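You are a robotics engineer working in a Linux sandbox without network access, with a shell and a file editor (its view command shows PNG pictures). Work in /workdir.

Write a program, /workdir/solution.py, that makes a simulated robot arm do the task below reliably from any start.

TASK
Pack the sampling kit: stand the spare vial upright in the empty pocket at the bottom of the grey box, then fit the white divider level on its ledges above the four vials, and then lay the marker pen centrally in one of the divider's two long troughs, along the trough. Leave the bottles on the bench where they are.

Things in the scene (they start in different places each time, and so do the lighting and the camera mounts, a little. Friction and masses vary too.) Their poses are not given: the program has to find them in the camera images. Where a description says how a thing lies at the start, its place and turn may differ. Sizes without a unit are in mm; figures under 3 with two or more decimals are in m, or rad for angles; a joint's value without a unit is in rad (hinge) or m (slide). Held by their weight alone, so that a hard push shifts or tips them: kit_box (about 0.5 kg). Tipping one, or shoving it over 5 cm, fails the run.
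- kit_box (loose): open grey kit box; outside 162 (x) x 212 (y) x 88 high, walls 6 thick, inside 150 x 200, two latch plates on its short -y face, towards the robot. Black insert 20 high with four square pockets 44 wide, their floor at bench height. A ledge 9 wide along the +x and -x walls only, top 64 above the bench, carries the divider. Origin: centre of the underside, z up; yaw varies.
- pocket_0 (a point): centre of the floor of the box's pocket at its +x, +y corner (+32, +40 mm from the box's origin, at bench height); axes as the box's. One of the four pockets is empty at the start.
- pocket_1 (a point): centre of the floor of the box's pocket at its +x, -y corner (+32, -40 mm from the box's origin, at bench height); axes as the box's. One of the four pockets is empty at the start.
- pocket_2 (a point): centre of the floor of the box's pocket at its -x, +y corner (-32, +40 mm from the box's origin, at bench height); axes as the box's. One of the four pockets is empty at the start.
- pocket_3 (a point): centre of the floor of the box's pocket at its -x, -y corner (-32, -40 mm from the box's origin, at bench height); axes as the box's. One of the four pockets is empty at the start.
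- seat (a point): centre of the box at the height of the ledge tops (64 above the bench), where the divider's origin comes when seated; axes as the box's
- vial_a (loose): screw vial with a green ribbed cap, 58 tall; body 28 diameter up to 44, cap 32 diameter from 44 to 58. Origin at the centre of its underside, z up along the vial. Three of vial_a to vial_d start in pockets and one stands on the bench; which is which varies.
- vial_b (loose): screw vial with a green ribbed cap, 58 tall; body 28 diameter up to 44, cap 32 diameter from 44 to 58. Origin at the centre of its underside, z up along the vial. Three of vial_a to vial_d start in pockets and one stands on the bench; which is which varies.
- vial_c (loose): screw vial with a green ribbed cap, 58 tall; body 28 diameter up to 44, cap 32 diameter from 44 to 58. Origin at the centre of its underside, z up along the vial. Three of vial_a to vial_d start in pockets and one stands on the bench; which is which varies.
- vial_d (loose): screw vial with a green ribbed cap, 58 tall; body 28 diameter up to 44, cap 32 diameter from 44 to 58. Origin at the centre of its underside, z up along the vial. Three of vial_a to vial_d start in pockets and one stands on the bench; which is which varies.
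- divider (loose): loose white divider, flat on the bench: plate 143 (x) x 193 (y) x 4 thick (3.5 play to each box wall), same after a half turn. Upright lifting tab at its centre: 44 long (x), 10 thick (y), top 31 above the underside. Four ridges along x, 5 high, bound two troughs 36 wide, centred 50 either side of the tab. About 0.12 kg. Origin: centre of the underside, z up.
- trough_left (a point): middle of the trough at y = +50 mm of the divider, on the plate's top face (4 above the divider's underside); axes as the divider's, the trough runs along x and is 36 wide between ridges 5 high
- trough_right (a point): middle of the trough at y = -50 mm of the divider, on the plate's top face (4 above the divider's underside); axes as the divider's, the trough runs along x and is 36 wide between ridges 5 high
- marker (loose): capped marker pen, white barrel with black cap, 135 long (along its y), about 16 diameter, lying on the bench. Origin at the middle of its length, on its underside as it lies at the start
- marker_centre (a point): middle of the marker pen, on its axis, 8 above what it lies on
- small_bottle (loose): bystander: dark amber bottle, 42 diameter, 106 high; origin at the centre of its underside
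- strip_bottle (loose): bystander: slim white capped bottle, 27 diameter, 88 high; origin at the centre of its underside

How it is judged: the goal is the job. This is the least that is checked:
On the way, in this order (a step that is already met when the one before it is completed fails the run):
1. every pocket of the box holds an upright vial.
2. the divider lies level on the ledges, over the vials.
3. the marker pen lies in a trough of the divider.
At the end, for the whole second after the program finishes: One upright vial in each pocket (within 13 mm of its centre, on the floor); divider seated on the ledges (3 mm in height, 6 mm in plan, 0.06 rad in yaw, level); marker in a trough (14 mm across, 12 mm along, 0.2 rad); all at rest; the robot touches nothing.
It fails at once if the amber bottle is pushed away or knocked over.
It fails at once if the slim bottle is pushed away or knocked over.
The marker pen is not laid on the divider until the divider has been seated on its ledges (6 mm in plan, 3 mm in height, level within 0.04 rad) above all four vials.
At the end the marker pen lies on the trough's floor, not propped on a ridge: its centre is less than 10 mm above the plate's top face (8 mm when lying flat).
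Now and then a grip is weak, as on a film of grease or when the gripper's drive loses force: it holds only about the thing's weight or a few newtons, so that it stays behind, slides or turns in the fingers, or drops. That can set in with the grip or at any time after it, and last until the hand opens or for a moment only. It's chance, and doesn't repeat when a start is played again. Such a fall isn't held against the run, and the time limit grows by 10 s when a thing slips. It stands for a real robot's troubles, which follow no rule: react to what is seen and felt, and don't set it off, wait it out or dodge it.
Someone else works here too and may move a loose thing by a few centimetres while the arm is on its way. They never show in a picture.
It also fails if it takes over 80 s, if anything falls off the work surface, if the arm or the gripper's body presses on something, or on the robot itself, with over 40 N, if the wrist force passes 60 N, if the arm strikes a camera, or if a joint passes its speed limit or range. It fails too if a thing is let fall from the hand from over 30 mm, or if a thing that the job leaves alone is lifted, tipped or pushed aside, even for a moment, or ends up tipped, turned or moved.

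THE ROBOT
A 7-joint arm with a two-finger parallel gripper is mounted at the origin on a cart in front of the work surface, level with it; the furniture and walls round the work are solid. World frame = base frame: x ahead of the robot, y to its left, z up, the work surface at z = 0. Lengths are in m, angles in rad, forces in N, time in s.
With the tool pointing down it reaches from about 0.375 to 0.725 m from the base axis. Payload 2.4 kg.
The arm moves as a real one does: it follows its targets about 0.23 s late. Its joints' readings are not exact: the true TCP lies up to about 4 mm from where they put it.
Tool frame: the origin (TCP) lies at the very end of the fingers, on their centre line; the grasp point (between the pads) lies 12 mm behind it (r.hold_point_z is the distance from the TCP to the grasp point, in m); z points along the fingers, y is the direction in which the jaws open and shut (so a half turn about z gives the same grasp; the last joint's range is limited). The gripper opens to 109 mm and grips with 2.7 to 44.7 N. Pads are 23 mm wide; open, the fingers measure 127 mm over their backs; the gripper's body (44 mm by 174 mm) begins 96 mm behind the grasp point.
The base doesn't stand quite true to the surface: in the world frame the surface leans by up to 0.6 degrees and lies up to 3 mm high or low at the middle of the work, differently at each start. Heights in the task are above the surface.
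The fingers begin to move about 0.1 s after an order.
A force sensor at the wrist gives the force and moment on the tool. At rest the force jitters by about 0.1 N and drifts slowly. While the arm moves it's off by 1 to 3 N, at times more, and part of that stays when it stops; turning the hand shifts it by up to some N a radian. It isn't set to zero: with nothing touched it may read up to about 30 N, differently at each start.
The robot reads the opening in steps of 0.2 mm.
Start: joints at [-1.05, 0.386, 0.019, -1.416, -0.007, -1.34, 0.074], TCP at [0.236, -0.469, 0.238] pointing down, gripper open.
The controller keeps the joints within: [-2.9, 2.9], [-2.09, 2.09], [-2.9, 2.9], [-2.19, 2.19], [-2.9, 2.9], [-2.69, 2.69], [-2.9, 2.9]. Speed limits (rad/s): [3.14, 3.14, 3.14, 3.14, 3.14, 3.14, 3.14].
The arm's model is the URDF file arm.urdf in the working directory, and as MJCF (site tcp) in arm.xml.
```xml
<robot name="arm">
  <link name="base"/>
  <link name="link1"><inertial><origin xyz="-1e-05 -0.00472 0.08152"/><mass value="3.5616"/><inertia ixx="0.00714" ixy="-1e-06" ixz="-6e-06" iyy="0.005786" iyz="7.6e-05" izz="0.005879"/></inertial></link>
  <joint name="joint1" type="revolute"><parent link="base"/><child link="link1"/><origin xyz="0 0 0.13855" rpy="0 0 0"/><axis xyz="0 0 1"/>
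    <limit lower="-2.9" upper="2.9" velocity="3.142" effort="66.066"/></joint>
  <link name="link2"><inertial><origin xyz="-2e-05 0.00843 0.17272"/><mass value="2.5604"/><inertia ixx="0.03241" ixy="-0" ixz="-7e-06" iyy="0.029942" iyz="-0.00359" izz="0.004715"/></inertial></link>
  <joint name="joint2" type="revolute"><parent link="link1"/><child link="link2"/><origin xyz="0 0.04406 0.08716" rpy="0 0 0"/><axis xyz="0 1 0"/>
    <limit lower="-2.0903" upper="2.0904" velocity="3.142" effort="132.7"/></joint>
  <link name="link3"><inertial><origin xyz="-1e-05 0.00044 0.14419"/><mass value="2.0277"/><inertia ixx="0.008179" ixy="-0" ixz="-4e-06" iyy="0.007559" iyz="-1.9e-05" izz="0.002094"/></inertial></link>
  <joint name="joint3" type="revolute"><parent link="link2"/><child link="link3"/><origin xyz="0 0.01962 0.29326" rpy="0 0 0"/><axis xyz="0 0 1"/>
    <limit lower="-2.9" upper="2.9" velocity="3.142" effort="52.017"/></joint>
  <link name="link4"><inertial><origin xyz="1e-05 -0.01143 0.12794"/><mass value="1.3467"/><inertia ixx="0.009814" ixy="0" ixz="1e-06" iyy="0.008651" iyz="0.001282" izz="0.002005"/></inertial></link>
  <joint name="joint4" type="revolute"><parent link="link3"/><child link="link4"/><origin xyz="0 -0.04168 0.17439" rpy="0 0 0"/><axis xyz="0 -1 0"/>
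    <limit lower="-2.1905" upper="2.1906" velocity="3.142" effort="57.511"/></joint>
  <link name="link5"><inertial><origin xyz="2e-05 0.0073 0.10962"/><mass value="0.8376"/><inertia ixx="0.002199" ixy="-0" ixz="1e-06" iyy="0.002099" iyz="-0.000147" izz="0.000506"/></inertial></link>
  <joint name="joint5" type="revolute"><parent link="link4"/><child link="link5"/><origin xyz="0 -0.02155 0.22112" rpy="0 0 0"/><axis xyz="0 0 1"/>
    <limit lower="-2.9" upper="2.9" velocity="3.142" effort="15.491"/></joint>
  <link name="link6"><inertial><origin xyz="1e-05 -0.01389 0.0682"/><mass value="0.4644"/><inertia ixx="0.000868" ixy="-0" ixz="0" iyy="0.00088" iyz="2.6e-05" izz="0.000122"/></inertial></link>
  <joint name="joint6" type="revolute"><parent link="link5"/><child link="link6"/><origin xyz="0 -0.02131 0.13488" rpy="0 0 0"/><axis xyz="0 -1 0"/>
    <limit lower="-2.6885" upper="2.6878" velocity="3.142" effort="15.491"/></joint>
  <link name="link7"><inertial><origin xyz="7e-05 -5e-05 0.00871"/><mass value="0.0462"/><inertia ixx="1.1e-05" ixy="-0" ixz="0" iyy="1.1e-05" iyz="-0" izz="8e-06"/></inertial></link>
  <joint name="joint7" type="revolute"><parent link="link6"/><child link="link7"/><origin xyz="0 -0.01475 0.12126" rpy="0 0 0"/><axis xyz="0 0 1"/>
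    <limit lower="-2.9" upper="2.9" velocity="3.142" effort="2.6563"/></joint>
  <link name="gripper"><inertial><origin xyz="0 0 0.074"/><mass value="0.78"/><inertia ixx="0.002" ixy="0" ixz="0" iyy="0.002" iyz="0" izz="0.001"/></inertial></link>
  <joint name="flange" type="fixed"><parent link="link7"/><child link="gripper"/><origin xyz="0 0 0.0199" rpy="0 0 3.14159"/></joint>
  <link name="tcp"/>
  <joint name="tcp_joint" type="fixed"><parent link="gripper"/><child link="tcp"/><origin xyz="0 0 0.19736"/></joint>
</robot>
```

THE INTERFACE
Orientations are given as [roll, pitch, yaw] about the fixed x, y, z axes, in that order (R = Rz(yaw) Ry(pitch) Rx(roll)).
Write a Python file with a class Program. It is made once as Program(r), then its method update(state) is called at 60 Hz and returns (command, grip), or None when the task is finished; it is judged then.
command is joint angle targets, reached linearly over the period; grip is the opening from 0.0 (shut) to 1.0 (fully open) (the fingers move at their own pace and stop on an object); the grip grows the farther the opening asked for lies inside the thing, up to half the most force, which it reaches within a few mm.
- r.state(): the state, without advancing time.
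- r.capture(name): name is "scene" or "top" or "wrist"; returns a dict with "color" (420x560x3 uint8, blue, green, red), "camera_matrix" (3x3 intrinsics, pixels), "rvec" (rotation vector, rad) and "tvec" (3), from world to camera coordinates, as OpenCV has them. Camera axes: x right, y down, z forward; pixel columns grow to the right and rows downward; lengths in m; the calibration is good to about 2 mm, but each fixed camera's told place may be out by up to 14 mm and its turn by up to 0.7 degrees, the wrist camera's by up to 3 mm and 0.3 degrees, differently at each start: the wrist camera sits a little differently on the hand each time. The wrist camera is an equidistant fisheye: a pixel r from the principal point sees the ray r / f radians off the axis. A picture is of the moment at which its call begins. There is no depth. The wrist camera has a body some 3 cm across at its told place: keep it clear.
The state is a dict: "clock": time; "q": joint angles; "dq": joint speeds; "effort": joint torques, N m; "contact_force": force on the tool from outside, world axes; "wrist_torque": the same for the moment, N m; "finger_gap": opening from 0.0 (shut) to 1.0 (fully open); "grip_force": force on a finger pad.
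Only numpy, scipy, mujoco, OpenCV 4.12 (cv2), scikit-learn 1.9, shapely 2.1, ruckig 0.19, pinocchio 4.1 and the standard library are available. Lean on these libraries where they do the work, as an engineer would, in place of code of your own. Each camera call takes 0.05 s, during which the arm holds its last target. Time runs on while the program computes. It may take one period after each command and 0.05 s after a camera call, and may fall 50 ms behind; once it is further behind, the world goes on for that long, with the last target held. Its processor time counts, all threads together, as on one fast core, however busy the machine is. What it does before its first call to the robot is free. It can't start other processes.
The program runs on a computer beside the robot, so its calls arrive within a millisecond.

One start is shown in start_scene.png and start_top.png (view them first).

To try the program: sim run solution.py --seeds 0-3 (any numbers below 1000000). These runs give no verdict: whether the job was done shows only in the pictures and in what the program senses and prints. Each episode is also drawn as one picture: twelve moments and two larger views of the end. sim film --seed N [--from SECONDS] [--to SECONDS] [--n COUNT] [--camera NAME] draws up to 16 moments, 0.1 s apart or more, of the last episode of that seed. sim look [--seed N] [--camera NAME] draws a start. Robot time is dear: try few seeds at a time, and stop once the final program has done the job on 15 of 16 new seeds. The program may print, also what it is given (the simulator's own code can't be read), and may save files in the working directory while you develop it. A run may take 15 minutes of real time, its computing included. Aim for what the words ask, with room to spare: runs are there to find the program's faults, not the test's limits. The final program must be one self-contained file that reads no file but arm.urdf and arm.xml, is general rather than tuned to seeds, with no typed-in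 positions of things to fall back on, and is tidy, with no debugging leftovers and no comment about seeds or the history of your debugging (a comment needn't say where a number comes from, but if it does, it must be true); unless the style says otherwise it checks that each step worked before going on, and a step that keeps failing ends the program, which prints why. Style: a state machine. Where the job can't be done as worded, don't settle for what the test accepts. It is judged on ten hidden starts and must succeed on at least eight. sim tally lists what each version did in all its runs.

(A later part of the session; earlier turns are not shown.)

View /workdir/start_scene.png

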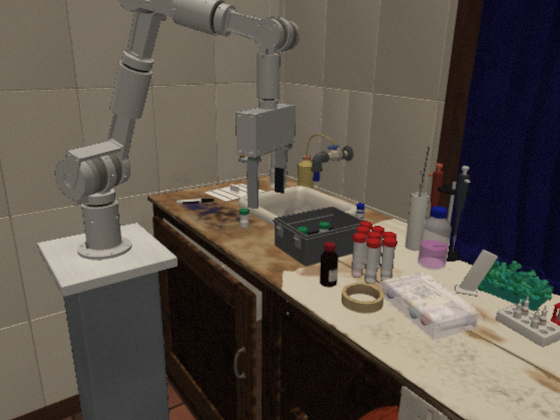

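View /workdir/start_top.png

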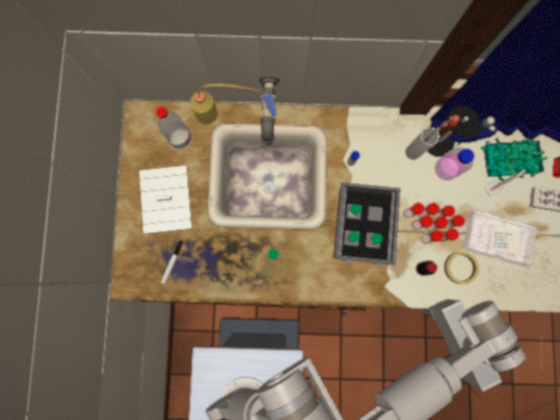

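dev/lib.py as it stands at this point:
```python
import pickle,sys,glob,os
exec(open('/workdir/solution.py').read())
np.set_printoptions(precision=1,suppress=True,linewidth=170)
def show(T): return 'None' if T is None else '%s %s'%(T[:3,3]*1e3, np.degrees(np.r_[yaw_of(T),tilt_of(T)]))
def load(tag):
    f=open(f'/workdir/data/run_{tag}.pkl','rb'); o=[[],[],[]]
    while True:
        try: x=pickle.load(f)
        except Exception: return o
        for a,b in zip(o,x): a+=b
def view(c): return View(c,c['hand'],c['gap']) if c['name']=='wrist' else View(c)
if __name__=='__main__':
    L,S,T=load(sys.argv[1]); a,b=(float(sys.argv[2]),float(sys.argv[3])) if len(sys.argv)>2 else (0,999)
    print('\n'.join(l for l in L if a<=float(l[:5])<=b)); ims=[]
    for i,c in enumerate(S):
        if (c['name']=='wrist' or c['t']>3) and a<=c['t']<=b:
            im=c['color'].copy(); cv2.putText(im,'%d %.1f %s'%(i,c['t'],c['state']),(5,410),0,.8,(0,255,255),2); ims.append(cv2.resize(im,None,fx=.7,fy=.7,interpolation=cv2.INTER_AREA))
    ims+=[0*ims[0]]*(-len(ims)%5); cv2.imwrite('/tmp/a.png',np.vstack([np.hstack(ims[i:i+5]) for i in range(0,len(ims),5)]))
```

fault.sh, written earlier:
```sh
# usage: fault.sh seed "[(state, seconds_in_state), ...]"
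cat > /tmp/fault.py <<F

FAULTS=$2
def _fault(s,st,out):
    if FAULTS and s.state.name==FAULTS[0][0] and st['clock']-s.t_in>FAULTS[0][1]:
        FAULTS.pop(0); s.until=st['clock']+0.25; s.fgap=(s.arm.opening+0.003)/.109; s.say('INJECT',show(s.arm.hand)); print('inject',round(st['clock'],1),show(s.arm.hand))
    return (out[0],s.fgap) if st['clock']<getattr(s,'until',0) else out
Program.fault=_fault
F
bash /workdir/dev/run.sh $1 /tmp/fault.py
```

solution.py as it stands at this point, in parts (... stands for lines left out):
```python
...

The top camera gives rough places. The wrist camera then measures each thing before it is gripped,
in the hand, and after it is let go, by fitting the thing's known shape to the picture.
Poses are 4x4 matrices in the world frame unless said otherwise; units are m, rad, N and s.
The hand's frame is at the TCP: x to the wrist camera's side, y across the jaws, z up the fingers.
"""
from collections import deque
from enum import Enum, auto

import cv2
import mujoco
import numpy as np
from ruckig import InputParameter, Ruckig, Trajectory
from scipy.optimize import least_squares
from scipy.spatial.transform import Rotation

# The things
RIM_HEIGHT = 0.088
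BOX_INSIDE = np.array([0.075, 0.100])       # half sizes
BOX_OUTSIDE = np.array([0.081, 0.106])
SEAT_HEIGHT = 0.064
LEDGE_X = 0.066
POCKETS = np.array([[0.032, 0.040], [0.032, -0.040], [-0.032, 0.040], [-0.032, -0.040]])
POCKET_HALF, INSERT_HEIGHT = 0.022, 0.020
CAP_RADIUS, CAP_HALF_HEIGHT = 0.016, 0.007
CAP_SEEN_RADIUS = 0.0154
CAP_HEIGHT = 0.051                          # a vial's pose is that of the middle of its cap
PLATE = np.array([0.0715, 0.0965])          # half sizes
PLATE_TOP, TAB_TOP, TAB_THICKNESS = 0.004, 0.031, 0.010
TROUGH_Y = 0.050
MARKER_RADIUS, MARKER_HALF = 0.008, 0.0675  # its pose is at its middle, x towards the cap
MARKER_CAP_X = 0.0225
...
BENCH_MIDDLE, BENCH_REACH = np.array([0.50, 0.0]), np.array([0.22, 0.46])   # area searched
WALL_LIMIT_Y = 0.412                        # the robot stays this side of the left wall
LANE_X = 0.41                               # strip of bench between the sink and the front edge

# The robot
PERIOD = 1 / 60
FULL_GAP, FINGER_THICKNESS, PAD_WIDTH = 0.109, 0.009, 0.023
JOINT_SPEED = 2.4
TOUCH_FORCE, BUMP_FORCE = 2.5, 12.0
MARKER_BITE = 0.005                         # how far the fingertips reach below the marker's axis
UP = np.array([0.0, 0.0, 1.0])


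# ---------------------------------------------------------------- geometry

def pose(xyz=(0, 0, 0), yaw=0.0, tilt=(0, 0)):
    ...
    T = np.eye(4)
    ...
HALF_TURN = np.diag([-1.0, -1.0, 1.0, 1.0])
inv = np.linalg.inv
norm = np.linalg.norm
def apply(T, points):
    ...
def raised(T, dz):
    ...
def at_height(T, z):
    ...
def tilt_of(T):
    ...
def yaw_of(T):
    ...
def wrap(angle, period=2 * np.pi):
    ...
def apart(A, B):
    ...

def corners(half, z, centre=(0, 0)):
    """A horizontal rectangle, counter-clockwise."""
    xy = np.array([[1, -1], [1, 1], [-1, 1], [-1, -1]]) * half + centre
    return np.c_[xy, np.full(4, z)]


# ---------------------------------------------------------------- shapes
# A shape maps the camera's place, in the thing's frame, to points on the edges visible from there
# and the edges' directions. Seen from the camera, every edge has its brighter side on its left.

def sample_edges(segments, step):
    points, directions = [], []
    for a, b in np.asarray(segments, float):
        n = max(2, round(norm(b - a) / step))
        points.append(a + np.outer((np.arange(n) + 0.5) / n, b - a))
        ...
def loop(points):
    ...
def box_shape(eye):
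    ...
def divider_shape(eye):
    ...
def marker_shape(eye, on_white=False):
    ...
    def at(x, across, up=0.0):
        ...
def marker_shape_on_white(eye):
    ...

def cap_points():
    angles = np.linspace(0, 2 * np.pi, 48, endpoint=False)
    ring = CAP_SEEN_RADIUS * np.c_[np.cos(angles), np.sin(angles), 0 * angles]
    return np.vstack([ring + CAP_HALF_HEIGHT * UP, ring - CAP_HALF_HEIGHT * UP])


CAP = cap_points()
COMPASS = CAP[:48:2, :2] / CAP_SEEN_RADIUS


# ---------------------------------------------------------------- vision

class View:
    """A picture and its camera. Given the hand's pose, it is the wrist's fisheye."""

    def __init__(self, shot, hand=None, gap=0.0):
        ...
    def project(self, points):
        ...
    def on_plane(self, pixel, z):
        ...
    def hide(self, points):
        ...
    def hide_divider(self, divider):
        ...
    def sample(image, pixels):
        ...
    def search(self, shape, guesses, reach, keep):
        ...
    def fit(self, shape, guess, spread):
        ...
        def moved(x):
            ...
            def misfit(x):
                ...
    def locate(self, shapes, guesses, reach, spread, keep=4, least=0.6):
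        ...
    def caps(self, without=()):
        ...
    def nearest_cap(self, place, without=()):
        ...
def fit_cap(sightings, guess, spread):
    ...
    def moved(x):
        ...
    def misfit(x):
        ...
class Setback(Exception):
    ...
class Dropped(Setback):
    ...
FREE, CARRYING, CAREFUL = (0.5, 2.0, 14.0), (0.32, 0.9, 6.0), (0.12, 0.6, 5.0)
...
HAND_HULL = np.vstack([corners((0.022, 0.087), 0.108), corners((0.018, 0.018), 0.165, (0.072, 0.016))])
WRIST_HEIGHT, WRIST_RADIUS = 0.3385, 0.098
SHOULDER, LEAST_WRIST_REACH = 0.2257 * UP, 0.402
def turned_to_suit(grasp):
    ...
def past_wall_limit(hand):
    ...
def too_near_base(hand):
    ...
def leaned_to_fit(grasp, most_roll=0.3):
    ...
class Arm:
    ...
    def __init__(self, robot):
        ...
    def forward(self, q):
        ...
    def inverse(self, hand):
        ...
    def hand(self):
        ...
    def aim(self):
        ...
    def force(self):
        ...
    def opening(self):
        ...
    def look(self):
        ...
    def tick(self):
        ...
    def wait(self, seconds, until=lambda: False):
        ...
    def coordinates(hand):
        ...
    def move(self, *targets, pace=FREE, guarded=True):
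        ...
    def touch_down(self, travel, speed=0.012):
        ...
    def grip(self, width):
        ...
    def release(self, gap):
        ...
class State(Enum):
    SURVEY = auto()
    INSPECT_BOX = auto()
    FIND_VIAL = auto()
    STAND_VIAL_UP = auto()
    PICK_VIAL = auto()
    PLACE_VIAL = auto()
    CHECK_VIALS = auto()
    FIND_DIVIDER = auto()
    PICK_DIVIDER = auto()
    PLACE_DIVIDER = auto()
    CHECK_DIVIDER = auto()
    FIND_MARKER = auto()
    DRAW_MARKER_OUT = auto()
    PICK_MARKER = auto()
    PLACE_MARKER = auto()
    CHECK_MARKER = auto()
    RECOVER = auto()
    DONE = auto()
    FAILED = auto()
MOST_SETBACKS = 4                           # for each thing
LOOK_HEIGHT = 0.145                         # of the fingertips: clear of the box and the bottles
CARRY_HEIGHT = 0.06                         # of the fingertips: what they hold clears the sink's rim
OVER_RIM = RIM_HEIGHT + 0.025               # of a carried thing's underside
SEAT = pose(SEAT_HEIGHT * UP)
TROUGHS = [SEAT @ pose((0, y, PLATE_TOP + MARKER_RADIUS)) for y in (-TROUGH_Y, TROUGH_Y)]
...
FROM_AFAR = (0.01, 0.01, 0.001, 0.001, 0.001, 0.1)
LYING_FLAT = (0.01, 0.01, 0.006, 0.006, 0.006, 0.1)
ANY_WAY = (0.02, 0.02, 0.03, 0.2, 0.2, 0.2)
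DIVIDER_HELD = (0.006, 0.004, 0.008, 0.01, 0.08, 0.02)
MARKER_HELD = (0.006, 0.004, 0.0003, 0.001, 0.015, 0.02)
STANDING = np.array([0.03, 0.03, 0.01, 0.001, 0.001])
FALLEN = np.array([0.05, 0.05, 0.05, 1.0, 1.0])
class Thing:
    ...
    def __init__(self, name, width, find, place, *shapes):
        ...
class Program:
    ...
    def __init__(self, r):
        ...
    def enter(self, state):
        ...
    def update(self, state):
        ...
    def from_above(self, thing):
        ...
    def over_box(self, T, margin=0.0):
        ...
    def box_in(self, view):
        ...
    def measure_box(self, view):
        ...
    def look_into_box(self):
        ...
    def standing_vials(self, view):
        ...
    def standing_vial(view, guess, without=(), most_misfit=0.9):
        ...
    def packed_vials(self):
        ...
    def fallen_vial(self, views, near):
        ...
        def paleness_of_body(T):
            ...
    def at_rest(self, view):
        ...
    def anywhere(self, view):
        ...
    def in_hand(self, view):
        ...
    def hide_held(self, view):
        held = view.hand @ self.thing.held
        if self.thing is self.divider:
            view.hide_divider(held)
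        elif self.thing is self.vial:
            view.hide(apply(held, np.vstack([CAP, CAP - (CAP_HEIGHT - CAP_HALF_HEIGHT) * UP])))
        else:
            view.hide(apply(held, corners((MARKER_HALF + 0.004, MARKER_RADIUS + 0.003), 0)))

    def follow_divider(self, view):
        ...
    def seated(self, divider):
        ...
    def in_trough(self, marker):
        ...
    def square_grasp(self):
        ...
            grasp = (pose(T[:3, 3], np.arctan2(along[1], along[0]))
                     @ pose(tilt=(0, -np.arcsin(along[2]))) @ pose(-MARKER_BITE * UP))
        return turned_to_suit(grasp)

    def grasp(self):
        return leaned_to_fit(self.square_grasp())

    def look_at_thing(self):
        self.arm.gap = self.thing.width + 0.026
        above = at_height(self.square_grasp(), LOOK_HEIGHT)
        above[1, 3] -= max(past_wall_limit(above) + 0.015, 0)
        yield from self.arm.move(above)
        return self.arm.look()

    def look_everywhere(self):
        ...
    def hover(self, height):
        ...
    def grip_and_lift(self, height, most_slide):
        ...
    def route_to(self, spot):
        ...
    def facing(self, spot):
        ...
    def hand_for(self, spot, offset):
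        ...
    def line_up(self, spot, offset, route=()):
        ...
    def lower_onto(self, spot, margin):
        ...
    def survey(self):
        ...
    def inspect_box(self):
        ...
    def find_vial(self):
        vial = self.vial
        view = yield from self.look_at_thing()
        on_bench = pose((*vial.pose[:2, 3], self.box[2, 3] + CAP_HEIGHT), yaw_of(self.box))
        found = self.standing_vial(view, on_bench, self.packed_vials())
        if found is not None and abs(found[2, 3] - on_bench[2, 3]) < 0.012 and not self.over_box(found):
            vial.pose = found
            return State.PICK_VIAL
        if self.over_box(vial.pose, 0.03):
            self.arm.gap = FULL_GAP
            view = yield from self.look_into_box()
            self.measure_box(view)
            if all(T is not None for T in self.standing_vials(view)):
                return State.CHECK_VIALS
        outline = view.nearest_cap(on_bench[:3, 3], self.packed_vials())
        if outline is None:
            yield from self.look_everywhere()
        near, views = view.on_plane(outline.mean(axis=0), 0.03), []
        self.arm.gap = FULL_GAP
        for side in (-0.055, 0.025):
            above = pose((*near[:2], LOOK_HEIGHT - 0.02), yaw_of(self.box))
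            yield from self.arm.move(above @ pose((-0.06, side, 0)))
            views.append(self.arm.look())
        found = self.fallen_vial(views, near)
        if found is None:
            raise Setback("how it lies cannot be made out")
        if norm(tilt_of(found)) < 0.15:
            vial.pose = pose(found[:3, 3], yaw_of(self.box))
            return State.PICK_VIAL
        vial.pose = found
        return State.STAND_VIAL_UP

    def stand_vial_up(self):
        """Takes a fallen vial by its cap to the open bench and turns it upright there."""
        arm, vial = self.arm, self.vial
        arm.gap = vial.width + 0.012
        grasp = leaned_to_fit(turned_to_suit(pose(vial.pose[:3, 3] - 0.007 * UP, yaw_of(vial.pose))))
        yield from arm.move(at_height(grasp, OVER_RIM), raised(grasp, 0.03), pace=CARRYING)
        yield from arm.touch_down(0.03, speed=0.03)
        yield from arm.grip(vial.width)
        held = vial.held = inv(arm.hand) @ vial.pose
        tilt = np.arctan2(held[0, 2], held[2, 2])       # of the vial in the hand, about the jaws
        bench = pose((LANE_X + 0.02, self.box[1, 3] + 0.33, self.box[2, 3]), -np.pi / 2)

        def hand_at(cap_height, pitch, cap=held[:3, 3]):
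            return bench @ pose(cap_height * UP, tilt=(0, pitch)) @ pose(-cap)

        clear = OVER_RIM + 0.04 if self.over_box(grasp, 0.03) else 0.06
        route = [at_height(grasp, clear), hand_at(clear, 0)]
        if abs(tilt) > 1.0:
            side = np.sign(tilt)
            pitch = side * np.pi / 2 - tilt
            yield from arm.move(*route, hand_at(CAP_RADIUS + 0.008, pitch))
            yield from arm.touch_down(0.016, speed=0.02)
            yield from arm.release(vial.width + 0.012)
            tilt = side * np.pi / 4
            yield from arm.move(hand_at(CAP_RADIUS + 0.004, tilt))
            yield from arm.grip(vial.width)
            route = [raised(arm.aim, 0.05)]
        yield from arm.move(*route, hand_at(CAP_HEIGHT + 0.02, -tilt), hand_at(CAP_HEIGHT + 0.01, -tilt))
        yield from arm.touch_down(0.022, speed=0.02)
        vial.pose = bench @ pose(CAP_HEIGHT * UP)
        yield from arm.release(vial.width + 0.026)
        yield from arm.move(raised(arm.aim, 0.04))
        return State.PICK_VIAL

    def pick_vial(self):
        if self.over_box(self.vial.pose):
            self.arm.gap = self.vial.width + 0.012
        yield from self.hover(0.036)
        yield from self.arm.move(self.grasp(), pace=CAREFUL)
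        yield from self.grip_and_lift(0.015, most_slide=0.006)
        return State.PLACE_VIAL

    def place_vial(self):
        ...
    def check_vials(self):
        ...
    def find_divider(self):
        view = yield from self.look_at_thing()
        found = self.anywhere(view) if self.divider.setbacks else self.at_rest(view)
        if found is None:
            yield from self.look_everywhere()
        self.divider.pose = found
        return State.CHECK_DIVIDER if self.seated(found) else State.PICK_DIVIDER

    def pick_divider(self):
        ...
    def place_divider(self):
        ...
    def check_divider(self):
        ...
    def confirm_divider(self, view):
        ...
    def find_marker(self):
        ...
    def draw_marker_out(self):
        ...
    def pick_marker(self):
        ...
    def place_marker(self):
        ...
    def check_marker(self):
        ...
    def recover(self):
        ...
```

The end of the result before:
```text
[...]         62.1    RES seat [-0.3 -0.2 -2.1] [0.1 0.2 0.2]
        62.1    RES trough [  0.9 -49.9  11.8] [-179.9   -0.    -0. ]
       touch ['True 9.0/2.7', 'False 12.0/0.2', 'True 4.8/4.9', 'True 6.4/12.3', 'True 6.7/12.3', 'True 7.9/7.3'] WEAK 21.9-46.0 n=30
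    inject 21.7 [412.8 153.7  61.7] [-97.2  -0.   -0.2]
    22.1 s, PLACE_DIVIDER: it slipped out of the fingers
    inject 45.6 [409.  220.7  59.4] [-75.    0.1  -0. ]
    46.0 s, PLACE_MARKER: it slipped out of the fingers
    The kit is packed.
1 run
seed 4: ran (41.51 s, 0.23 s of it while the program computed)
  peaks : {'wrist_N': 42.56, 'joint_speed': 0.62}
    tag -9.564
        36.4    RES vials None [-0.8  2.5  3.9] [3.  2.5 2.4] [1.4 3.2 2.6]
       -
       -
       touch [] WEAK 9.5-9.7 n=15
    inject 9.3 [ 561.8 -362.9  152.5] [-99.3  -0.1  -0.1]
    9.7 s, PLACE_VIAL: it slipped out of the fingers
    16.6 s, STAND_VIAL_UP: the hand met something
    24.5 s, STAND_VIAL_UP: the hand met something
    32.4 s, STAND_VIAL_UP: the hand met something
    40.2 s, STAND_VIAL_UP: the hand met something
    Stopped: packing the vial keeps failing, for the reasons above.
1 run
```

```bash
cd /workdir; python3 dev/lib.py -0.316 22 33;  python3 dev/lib.py -9.564 7 26; python3 - <<'E'
import sys; sys.path.insert(0,'/workdir/dev')
from lib import *
L,S,T=load('-9.564')
for t in T:
    if 15.8<t[0]<17 and round(t[0]*60)%4==0: print('%.2f'%t[0],t[1],'%.1f %.1f'%t[2:4],t[4])
cv2.imwrite('/tmp/a.png',np.hstack([S[i]['color'] for i in (10,11,12)]))
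E
```

View /tmp/a.png

```text
 22.1 == RECOVER gap 4.1 force 0.0
 23.8 == FIND_DIVIDER gap 18.0 force 0.0
 24.7 shot 16 wrist [412.2  45.5 145.4] [-98.6   0.   -0.1]
 24.7    anywhere [397.2  96.5  -0.9] [84.   0.6 -0.5]
 24.7    RES seat [-397.4 -200.2  -63.1] [-176.6    0.3    0.6]
 24.7 == PICK_DIVIDER gap 35.9 force 0.0
 25.8 shot 17 wrist [397.4  96.   45.8] [-96.    0.6  -0.5]
 25.8    rest [396.7  95.6  -0.7] [84.   0.5 -0.5]
 27.5 shot 18 wrist [397.1  95.6  11.4] [-96.1   0.6  -0.6]
 27.5    held True [  0.5  -1.9 -11.5] [179.9  -0.    0.2]
 28.3 shot 19 wrist [396.1  95.5  30.3] [-96.    0.5  -0.4]
 28.3    held True [  0.5  -1.7 -11.6] [179.9  -0.   -0.2]
 28.3 == PLACE_DIVIDER gap 10.0 force 22.3
 31.6 shot 20 wrist [ 539.4 -278.3  123.6] [-99.3   0.2  -0.2]
 31.6    held True [  0.6  -1.9 -12.1] [179.8  -0.    0.1]
 31.6    box [ 530.  -328.2   -1.4] [-99.4  -0.1  -0.1]
  9.3 INJECT [ 561.8 -362.9  152.5] [-99.3  -0.1  -0.1]
  9.4 shot 9 wrist [ 561.8 -363.   152.3] [-99.3  -0.1  -0.1]
  9.4    held True [ 0.2 -1.1 16. ] [-0. -0. -0.]
  9.4    box [ 525.9 -325.3    2.8] [-99.4  -0.1   0. ]
  9.7 == RECOVER gap 23.8 force 0.0
 11.1 == FIND_VIAL gap 40.0 force 0.0
 11.6 shot 10 wrist [ 561.3 -363.7  145.7] [-99.4  -0.1  -0.1]
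 12.8 shot 11 wrist [ 521.2 -263.8  147.7] [-99.4  -0.1   0.1]
 12.8    box [ 525.9 -325.3    2.4] [-99.4  -0.1   0.1]
 12.8    RES vials None [-0.6  2.4  3.4] [3.3 2.5 1.9] [1.5 2.9 1.4]
 13.7 shot 12 wrist [ 540.2 -315.7  125.6] [-99.5  -0.   -0. ]
 14.8 shot 13 wrist [ 619.5 -328.4  125.1] [-99.3   0.   -0. ]
 14.8    fallen [ 583.  -381.6   42.2] [-23.6  23.4  53.7]
 14.8 == STAND_VIAL_UP gap 108.9 force 0.0
 16.6 == RECOVER gap 43.9 force 11.4
 17.9 == FIND_VIAL gap 43.9 force 0.0
 19.4 shot 14 wrist [ 583.8 -381.9  145.6] [-99.3  -0.   -0.1]
 20.6 shot 15 wrist [ 521.4 -263.1  147.2] [-99.3  -0.1   0.1]
 20.6    box [ 525.9 -325.5    2.3] [-99.4  -0.2   0.1]
 20.6    RES vials None [-0.6  2.2  3.1] [3.1 2.6 1.9] [1.5 3.1 2.3]
 21.6 shot 16 wrist [ 540.3 -315.5  125.6] [-99.5  -0.1  -0. ]
 22.7 shot 17 wrist [ 619.5 -328.2  125.1] [-99.4   0.   -0. ]
 22.7    fallen [ 583.1 -381.4   42.2] [-23.8  23.6  53.5]
 22.7 == STAND_VIAL_UP gap 108.9 force 0.0
 24.5 == RECOVER gap 43.9 force 18.5
 25.8 == FIND_VIAL gap 43.9 force 0.0
15.81 [-0.4  0.3  0. ] 43.9 0.0 [ 605.4 -350.2  118.1]
15.88 [ 0.7 -0.3  0.3] 43.9 0.0 [ 602.9 -353.9  117.1]
15.93 [ 0.5 -0.5 -0. ] 43.9 0.0 [ 600.9 -356.8  116.4]
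15.99 [-0.1 -0.4 -0.2] 43.9 0.0 [ 598.3 -360.7  115.5]
16.01 [ 0.1 -0.8 -0.4] 43.9 0.0 [ 597.6 -361.7  115.3]
16.07 [-0.3 -0.8 -0.1] 43.9 0.0 [ 594.9 -365.7  114.4]
16.12 [ 0.5 -0.2 -0.7] 43.9 0.0 [ 592.8 -368.9  113.9]
16.19 [-0.3 -0.2 -0.2] 43.9 0.0 [ 590.4 -372.2  113.2]
16.21 [-0.5 -0.1  0. ] 43.9 0.0 [ 590.  -372.9  113. ]
16.27 [ 0.3 -0.2 -0.1] 43.9 0.0 [ 588.2 -375.5  112.4]
16.32 [ 0.3 -0.3 -0.1] 43.9 0.0 [ 587.1 -377.2  111.8]
16.39 [ 0.4 -0.2  0.3] 43.9 0.0 [ 586.1 -379.   110.5]
16.41 [ 0.2 -0.1  0.2] 43.9 0.0 [ 585.9 -379.4  110. ]
16.59 [ 0.9 -1.6 -0.2] 43.9 0.0 [ 584.6 -381.2   94.3]
16.61 [ 2.8  2.7 14. ] 43.9 11.4 [ 584.5 -381.3   92.3]
16.68 [-3.2  6.2 31.6] 43.9 15.7 [ 583.9 -383.2   91.3]
16.73 [-3.9  7.8 32. ] 43.9 16.1 [ 583.9 -383.5   91.2]
16.79 [-2.4  4.1 21.2] 43.9 10.5 [ 583.7 -384.1   91.5]
16.81 [-3.1  3.3 20.8] 43.9 10.2 [ 583.8 -383.5   91.6]
16.88 [-2.9  0.7 15.6] 43.9 8.2 [ 584.2 -381.6   91.8]
16.93 [-0.5  1.4 11.7] 43.9 5.9 [ 584.1 -381.6   92. ]
16.99 [-0.1  0.4  8.5] 43.9 4.2 [ 584.1 -381.7   92.2]
```

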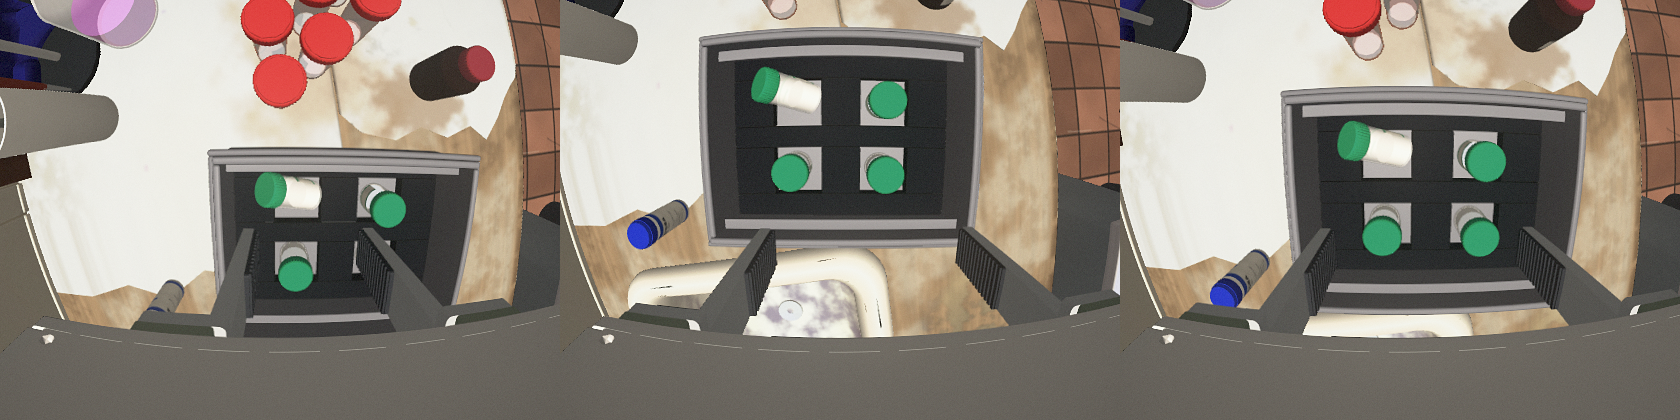

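```bash
cd /workdir; python3 - <<'E'
exec(open('dev/ed.py').read())
rep("from enum import Enum, auto\n","from enum import Enum, auto\nfrom itertools import product\n")
rep("import Rotation\n","import Rotation\nfrom shapely import MultiPoint, union_all\n")
rep('''

# ---------------------------------------------------------------- shapes''','''

def footprint(T, points):
    return MultiPoint(apply(T, points)[:, :2]).convex_hull


# ---------------------------------------------------------------- shapes''')
rep("CAP = cap_points()\n","CAP = cap_points()\nVIAL = np.vstack([CAP, CAP * (0.9, 0.9, 0) - CAP_HEIGHT * UP])\n")
rep("np.vstack([CAP, CAP - (CAP_HEIGHT - CAP_HALF_HEIGHT) * UP])","VIAL")
rep('''    def look_at_thing(self):''','''    def fallen_vial_grasp(self):
        """The grasp across a fallen vial, and the gap, that leave the fingers the most room."""
        cap = self.vial.pose
        walls = footprint(self.box, corners(BOX_OUTSIDE, 0)) - footprint(self.box, corners((LEDGE_X, BOX_INSIDE[1]), 0))
        # The fingers may graze the round side of the vial itself: it gives way.
        taken = union_all([walls, footprint(cap, VIAL).buffer(-0.002)]
                          + [footprint(T, CAP) for T in self.packed_vials()])
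        floor = self.box[2, 3] + (INSERT_HEIGHT if self.over_box(cap) else 0)
        options = []
        for back, skew, side, gap in product((0, 0.01, 0.02, 0.025, 0.03), (0, -0.12, 0.12, -0.24, 0.24),
                                             (0, -0.002, 0.002, -0.004, 0.004), (0.044, 0.038, 0.034)):
            middle = apply(cap, -back * UP)
            grasp = pose(middle, yaw_of(cap) + skew) @ pose((0, side, -FALLEN_BITE))
            fingers = [corners((PAD_WIDTH / 2, FINGER_THICKNESS / 2), 0, (0, way * (gap + FINGER_THICKNESS) / 2))
                       for way in (-1, 1)]
            room = min(taken.distance(footprint(grasp, finger)) for finger in fingers)
            if room > 0.0003 and middle[2] > floor + 0.003:
                options.append((min(room, 0.007) - 0.01 * back - 0.002 * abs(skew) - 0.05 * abs(side), grasp, gap))
        if not options:
            raise Setback("it lies where the fingers have no room beside it")
        _, grasp, gap = max(options, key=lambda option: option[0])
        return leaned_to_fit(turned_to_suit(grasp)), gap

    def look_at_thing(self):''')
rep("MARKER_BITE = 0.005                         # how far the fingertips reach below the marker's axis","MARKER_BITE, FALLEN_BITE = 0.005, 0.007     # fingertips below the axis of the marker, of a fallen vial")
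a=s.index('    def stand_vial_up'); b=s.index('    def pick_vial')
rep(s[a:b],'''    def stand_vial_up(self):
        """Takes a fallen vial to the open bench and turns it upright there."""
        arm, vial = self.arm, self.vial
        grasp, arm.gap = self.fallen_vial_grasp()
        clear = OVER_RIM + 0.02 if self.over_box(grasp, 0.03) else 0.07
        approach = clear - 0.035 - grasp[2, 3]
        yield from arm.move(at_height(grasp, clear), raised(grasp, approach))
        yield from arm.touch_down(approach, speed=0.035)
        yield from arm.grip(vial.width - 0.002)
        vial.held = inv(arm.hand) @ vial.pose
        tilt = np.arctan2(vial.held[0, 2], vial.held[2, 2])     # in the hand, about the jaws
        bench = pose((LANE_X + 0.02, self.box[1, 3] + 0.33, self.box[2, 3]), -np.pi / 2)

        def hand_at(cap_height, pitch):
            return bench @ pose(cap_height * UP, tilt=(0, pitch)) @ pose(vial.held[:3, 3] * (-1, 0, -1))

        route = [at_height(grasp, clear), at_height(bench, clear)]
        if abs(tilt) > 1.05:
            # Too far over to be turned in one go: lay it down and grip it again with a slanted hand.
            yield from arm.move(*route, hand_at(CAP_RADIUS + 0.008, np.sign(tilt) * np.pi / 2 - tilt))
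            yield from arm.touch_down(0.018, speed=0.02)
            yield from arm.release(vial.width + 0.012)
            tilt = np.sign(tilt) * np.pi / 4
            vial.held = pose(FALLEN_BITE * UP, tilt=(0, tilt))
            yield from arm.move(hand_at(CAP_RADIUS + 0.003, tilt))
            yield from arm.grip(vial.width - 0.002)
            route = [raised(arm.aim, 0.05)]
        yield from arm.move(*route, hand_at(CAP_HEIGHT + 0.025, -tilt), hand_at(CAP_HEIGHT + 0.012, -tilt))
        yield from arm.touch_down(0.024, speed=0.02)
        vial.pose = bench @ pose(CAP_HEIGHT * UP)
        yield from arm.release(vial.width + 0.026)
        yield from arm.move(at_height(arm.aim, 0.09))
        return State.PICK_VIAL

''')
# a vial lost over the box is looked for in the box straight away
a=s.index('        view = yield from self.look_at_thing()\n        on_bench'); b=s.index('        outline = view.nearest_cap(on_bench')
rep(s[a:b],'''        on_bench = pose((*vial.pose[:2, 3], self.box[2, 3] + CAP_HEIGHT), yaw_of(self.box))
        if self.over_box(vial.pose):
            self.arm.gap = FULL_GAP
            view = yield from self.look_into_box()
            self.measure_box(view)
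            if all(T is not None for T in self.standing_vials(view)):
                return State.CHECK_VIALS
        else:
            view = yield from self.look_at_thing()
        found = self.standing_vial(view, on_bench, self.packed_vials())
        if found is not None and abs(found[2, 3] - on_bench[2, 3]) < 0.015 and not self.over_box(found):
            vial.pose = found
            return State.PICK_VIAL
''')
rep('''            vial.pose = pose(found[:3, 3], yaw_of(self.box))
            return State.PICK_VIAL
''','''            vial.pose = pose(found[:3, 3], yaw_of(self.box))
            return State.CHECK_VIALS if apart(found, self.box @ self.pocket) < 0.01 else State.PICK_VIAL
''')
E
bash dev/fault.sh 4 "[('PLACE_VIAL',2.45)]"; python3 dev/lib.py -9.564 9 34; cp /tmp/a.png /tmp/b.png; bash dev/fault.sh 5 "[('PLACE_DIVIDER',4.3),('PLACE_MARKER',3.9)]"
```

View /tmp/b.png

```text
seed 4: ran (78.0 s, 0.28 s of it while the program computed)
  peaks : {'wrist_N': 13.42, 'joint_speed': 0.56}
    tag -9.564
        37.0    RES vials [ 1.1 -0.   4. ] [-2.2  2.7  3.4] [0.9 2.2 3. ] [0.  3.1 3.2]
        76.7    RES seat [-0.7  0.7 -1.7] [ 0.1 -0.2 -0.3]
        76.7    RES trough [ -0.9 -50.4  13.9] [0.7 0.  0. ]
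       touch ['True 73.3/11.2', 'True 10.7/6.6', 'True 9.3/5.8', 'False 20.0/1.2', 'False 12.0/0.6', 'True 5.4/6.3', 'True 6.1/13.9', 'True 6.7/7.3'] WEAK 8.6-43.8 n=146
    inject 9.3 [ 561.8 -362.6  151.9] [-99.3  -0.1  -0.1]
    9.7 s, PLACE_VIAL: it slipped out of the fingers
    44.2 s, PICK_DIVIDER: it slid in the fingers
    The kit is packed.
1 run
  9.3 INJECT [ 561.8 -362.6  151.9] [-99.3  -0.1  -0.1]
  9.4 shot 9 wrist [ 561.8 -362.7  151.8] [-99.3  -0.1  -0. ]
  9.4    held True [ 0.8 -0.8 14.7] [-0. -0. -0.]
  9.4    box [ 526.  -325.4    2.8] [-99.4  -0.1   0. ]
  9.7 == RECOVER gap 24.0 force 0.0
 11.1 == FIND_VIAL gap 40.0 force 0.0
 12.2 shot 10 wrist [ 521.2 -264.   147.8] [-99.4  -0.1   0.1]
 12.2    box [ 526.  -325.3    2.2] [-99.4  -0.2   0.1]
 12.2    RES vials None [-0.5  2.3  3.7] [3.1 2.7 1.1] [1.6 2.9 2. ]
 13.3 shot 11 wrist [ 492.2 -314.2  125.1] [-99.3   0.    0. ]
 14.4 shot 12 wrist [ 569.8 -329.1  124.9] [-99.5   0.   -0. ]
 14.4    fallen [ 535.2 -381.3   42.9] [-145.3   32.9  -47.5]
 14.4 == STAND_VIAL_UP gap 108.9 force 0.0
 18.5 touch True after 73.3 of 78.1, peak 11.2
 23.2 touch True after 10.7 of 24.0, peak 6.6
 24.6 == PICK_VIAL gap 58.0 force 0.0
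 26.3 shot 13 wrist [429.5   4.2  73.3] [-99.4  -0.1   0.1]
 26.3    rest [432.7   3.   51.6] [-90.   0.  -0.]
 28.3 shot 14 wrist [432.7   3.1  35.6] [-99.4   0.   -0. ]
 28.3    held True [-0.7 -1.2 14.5] [-0. -0. -0.]
 29.1 shot 15 wrist [432.6   3.   49.8] [-99.4   0.    0. ]
 29.1    held True [-0.6 -1.1 14.6] [-0. -0. -0.]
 29.1 == PLACE_VIAL gap 29.7 force 22.3
 31.9 shot 16 wrist [ 561.5 -363.3  152.4] [-99.4  -0.2  -0. ]
 31.9    held True [-0.1 -0.8 15.9] [-0. -0. -0.]
 31.9    box [ 525.4 -327.5    3. ] [-99.9  -0.1   0.1]
 33.0 shot 17 wrist [ 560.3 -366.    74.1] [-99.8  -0.1   0.1]
 33.0    held True [-0.5 -1.2 14.7] [-0. -0. -0.]
 33.0    box [ 524.9 -327.7    2.9] [-99.8  -0.2   0.1]
seed 5: stopped at 63.03 s: the force at the wrist passed 60 N (63.03 s, 1.41 s of it while the program computed)
  peaks : {'wrist_N': 61.51, 'joint_speed': 0.51}
    tag 1.904
        14.6    RES vials [ 1.1 -0.4  4.6] [-0.4  3.3  3. ] [-0.5 -0.2  2.4] [ 0.6 -1.   2.8]
        48.1    RES seat [-0.2  0.  -1.2] [ 0. -0.  0.]
        61.6    RES trough [   6.8 -125.9  -54.5] [-0.2 -0.1 -0.3]
       touch ['True 7.8/4.4', 'False 20.0/0.5', 'False 12.0/0.2', 'True 4.4/6.9', 'True 6.0/8.8'] WEAK 24.4-59.4 n=27
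    inject 24.3 [ 537.4 -259.7  124.4] [-95.1   0.1  -0.4]
    24.7 s, PLACE_DIVIDER: it slipped out of the fingers
    32.4 s, PICK_DIVIDER: it slid in the fingers
    34.9 s, PICK_DIVIDER: it is not seen from close by
    inject 59.1 [ 489.9 -318.3  119. ] [-95.5   1.3  -0.4]
    59.4 s, PLACE_MARKER: it slipped out of the fingers
    63.0 s, PICK_MARKER: the hand met something
1 run
```

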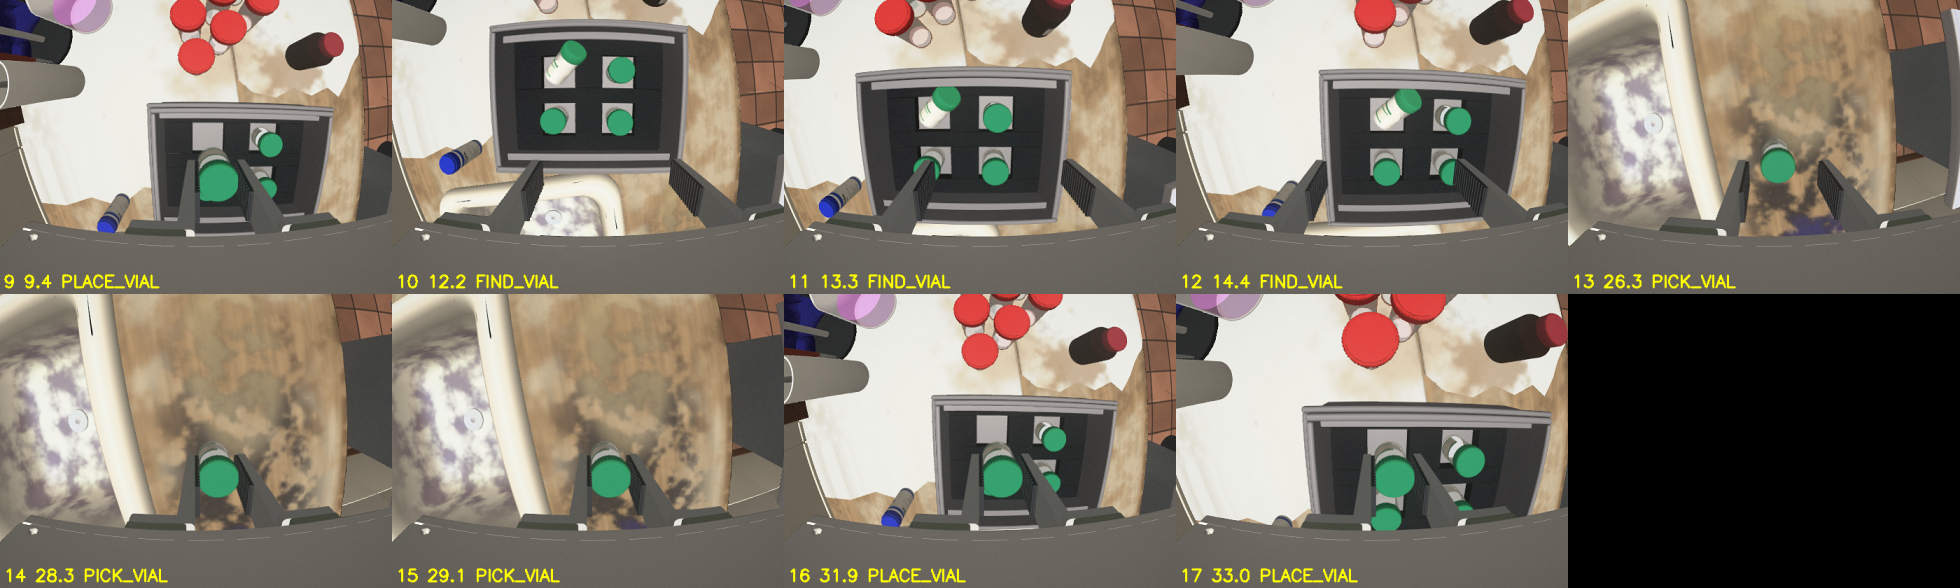

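```bash
cd /workdir; python3 dev/lib.py -9.564 40 51; python3 dev/lib.py 1.904 24 64
```

View /tmp/a.png

```text
 40.1 shot 20 wrist [550.4 310.5  46.8] [-86.9   0.   -0.1]
 40.1    rest [549.7 310.   -0.5] [-86.8  -0.    0. ]
 41.7 shot 21 wrist [549.7 310.1  11.6] [-86.8  -0.    0. ]
 41.7    held True [  0.4  -1.2 -11.7] [ 0.1 -0.   0.1]
 42.5 shot 22 wrist [549.  309.8  29.8] [-86.7  -0.1   0.1]
 42.5    held True [  0.7  -1.  -30. ] [ 0.2 -0.  -0. ]
 43.8 touch False after 20.0 of 20.0, peak 1.2
 44.2 == RECOVER gap 21.9 force 0.0
 45.7 == FIND_DIVIDER gap 22.1 force 0.0
 46.4 shot 23 wrist [550.4 297.8 145.2] [-86.9  -0.    0. ]
 46.4    anywhere [548.9 310.5  -0.5] [-86.6   0.    0. ]
 46.4    RES seat [-632.6  -85.8  -64.1] [13.3  0.   0.3]
 46.4 == PICK_DIVIDER gap 35.9 force 0.0
 47.5 shot 24 wrist [548.8 311.2  46.9] [-86.5   0.1  -0. ]
 47.5    rest [548.7 310.1  -0.2] [-86.6   0.    0. ]
 49.1 shot 25 wrist [548.9 310.1  11.9] [-86.7   0.    0. ]
 49.1    held True [  0.3  -1.1 -12. ] [ 0.2 -0.   0. ]
 49.9 shot 26 wrist [548.4 309.9  30.5] [-86.6  -0.    0.1]
 49.9    held True [  0.3  -0.9 -12.2] [ 0.2 -0.  -0. ]
 49.9 == PLACE_DIVIDER gap 10.0 force 22.3
 24.3 INJECT [ 537.4 -259.7  124.4] [-95.1   0.1  -0.4]
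 24.7 == RECOVER gap 4.1 force 0.0
 26.1 == FIND_DIVIDER gap 18.0 force 0.0
 26.6 shot 16 wrist [ 544.2 -275.1  145.4] [-95.1   0.   -0. ]
 26.6    anywhere [ 543.3 -289.5   59.4] [85.1 37.7 -3.2]
 26.6    RES seat [-34.4  -0.2  -1.5] [-179.9   -0.2   37.5]
 26.6 == PICK_DIVIDER gap 35.9 force 0.0
 28.3 shot 17 wrist [ 542.6 -296.9  103.3] [-94.8  37.5  -3.1]
 28.3    rest [ 543.6 -288.8   58.6] [85.2 37.6 -3.2]
 29.9 shot 18 wrist [ 543.1 -296.3   68.2] [-94.8  37.6  -3.2]
 29.9    held True [  9.4  -1.7 -12.3] [179.8  -0.   -1.3]
 30.7 shot 19 wrist [ 542.5 -296.1   86.2] [-94.9  37.7  -3.1]
 30.7    held True [  0.   -1.8 -12.2] [179.9  -0.   -0.2]
 32.0 touch False after 20.0 of 20.0, peak 0.5
 32.4 == RECOVER gap 21.9 force 0.0
 33.7 == FIND_DIVIDER gap 22.1 force 0.0
 33.8 shot 20 wrist [ 542.8 -296.   143.7] [-94.8  37.7  -3.1]
 33.8    anywhere [ 539.7 -314.2   38.4] [85.1 38.1 -3.4]
 33.8    RES seat [ -9.4  -1.6 -22.3] [-179.9    0.    37.9]
 33.8 == PICK_DIVIDER gap 22.1 force 0.0
 34.9 shot 21 wrist [ 538.5 -322.3   83.2] [-95.   38.1  -3.5]
 34.9    rest None
 34.9 == RECOVER gap 35.9 force 0.0
 36.2 == FIND_DIVIDER gap 35.9 force 0.0
 36.2 shot 22 wrist [ 538.9 -321.6  143.8] [-94.9  38.1  -3.4]
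 36.2    anywhere [ 542.2 -288.3   58.3] [85.1 37.7 -3.1]
 36.2    RES seat [-35.6  -1.4  -2.6] [-179.9   -0.3   37.5]
 36.2 == PICK_DIVIDER gap 35.9 force 0.0
 37.4 shot 23 wrist [ 541.8 -296.   102.5] [-94.9  37.7  -3.1]
 37.4    rest [ 542.  -288.5   58.6] [85.  37.7 -3.1]
 38.9 shot 24 wrist [ 541.6 -295.8   68.1] [-94.9  37.7  -3.1]
 38.9    held True [  0.1  -1.5 -11.8] [179.9  -0.    0.1]
 39.7 shot 25 wrist [ 540.7 -295.5   86.3] [-95.   37.7  -2.9]
 39.7    held True [  0.2  -1.7 -11.9] [179.9  -0.    0.1]
 39.7 == PLACE_DIVIDER gap 10.0 force 22.3
 42.3 shot 26 wrist [ 546.3 -274.5  122.1] [-95.    0.3  -0.2]
 42.3    held True [  0.3  -1.7 -12. ] [179.9  -0.    0.2]
 42.3    box [ 539.7 -323.2   -3.4] [-95.1   0.3  -0.1]
 44.9 touch False after 12.0 of 12.0, peak 0.2
 46.5 touch True after 4.4 of 8.0, peak 6.9
 46.9 == CHECK_DIVIDER gap 29.9 force 0.0
 48.1 shot 27 wrist [ 529.9 -263.3  141.7] [-95.1   0.3  -0.1]
 48.1    div [ 539.4 -323.4   59.7] [-95.1   0.3  -0.1]
 48.1    box [ 539.5 -323.4   -3.1] [-95.1   0.3  -0.1]
 48.1    RES seat [-0.2  0.  -1.2] [ 0. -0.  0.]
 48.1 == FIND_MARKER gap 30.1 force 0.0
 50.1 shot 28 wrist [458.9 298.2 145.3] [-87.   0.  -0.]
 50.1    rest [452.3 321.3   7. ] [93.2  0.   0. ]
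 50.1    RES trough [-634.3 -143.7  -55.6] [-171.7   -0.1   -0.3]
 50.1 == PICK_MARKER gap 42.0 force 0.0
 51.2 shot 29 wrist [452.6 321.1  32.8] [-86.8   1.7  -0. ]
 51.2    rest [452.4 320.1   9.2] [93.2  0.   0. ]
 53.1 touch True after 6.0 of 16.0, peak 8.8
 54.3 shot 30 wrist [452.1 319.9   6.2] [-86.8   1.1   0. ]
 54.3    held True [-0.5 -1.9  3. ] [-179.8   -0.    -1.1]
 55.2 shot 31 wrist [452.3 320.2  25.5] [-86.8   1.2  -0. ]
 55.2    held True [-0.5 -1.9  3. ] [-179.8    0.    -1.1]
 55.2 == PLACE_MARKER gap 15.0 force 22.3
 59.1 INJECT [ 489.9 -318.3  119. ] [-95.5   1.3  -0.4]
 59.3 shot 32 wrist [ 491.3 -319.5  118.2] [-95.3   1.4  -0.3]
 59.3    held True [9.1 2.4 2.9] [179.5  -0.1  17.2]
 59.3    div [ 539.8 -323.7   60. ] [-95.1   0.3  -0.1]
 59.4 == RECOVER gap 9.0 force 0.0
 60.9 == FIND_MARKER gap 24.0 force 0.0
 61.6 shot 33 wrist [ 493.7 -327.5  145.9] [-95.6   0.   -0.1]
 61.6    anywhere [ 413.9 -319.     5.3] [-95.3  -0.    0. ]
 61.6    RES trough [   6.8 -125.9  -54.5] [-0.2 -0.1 -0.3]
 61.6 == PICK_MARKER gap 42.0 force 0.0
```

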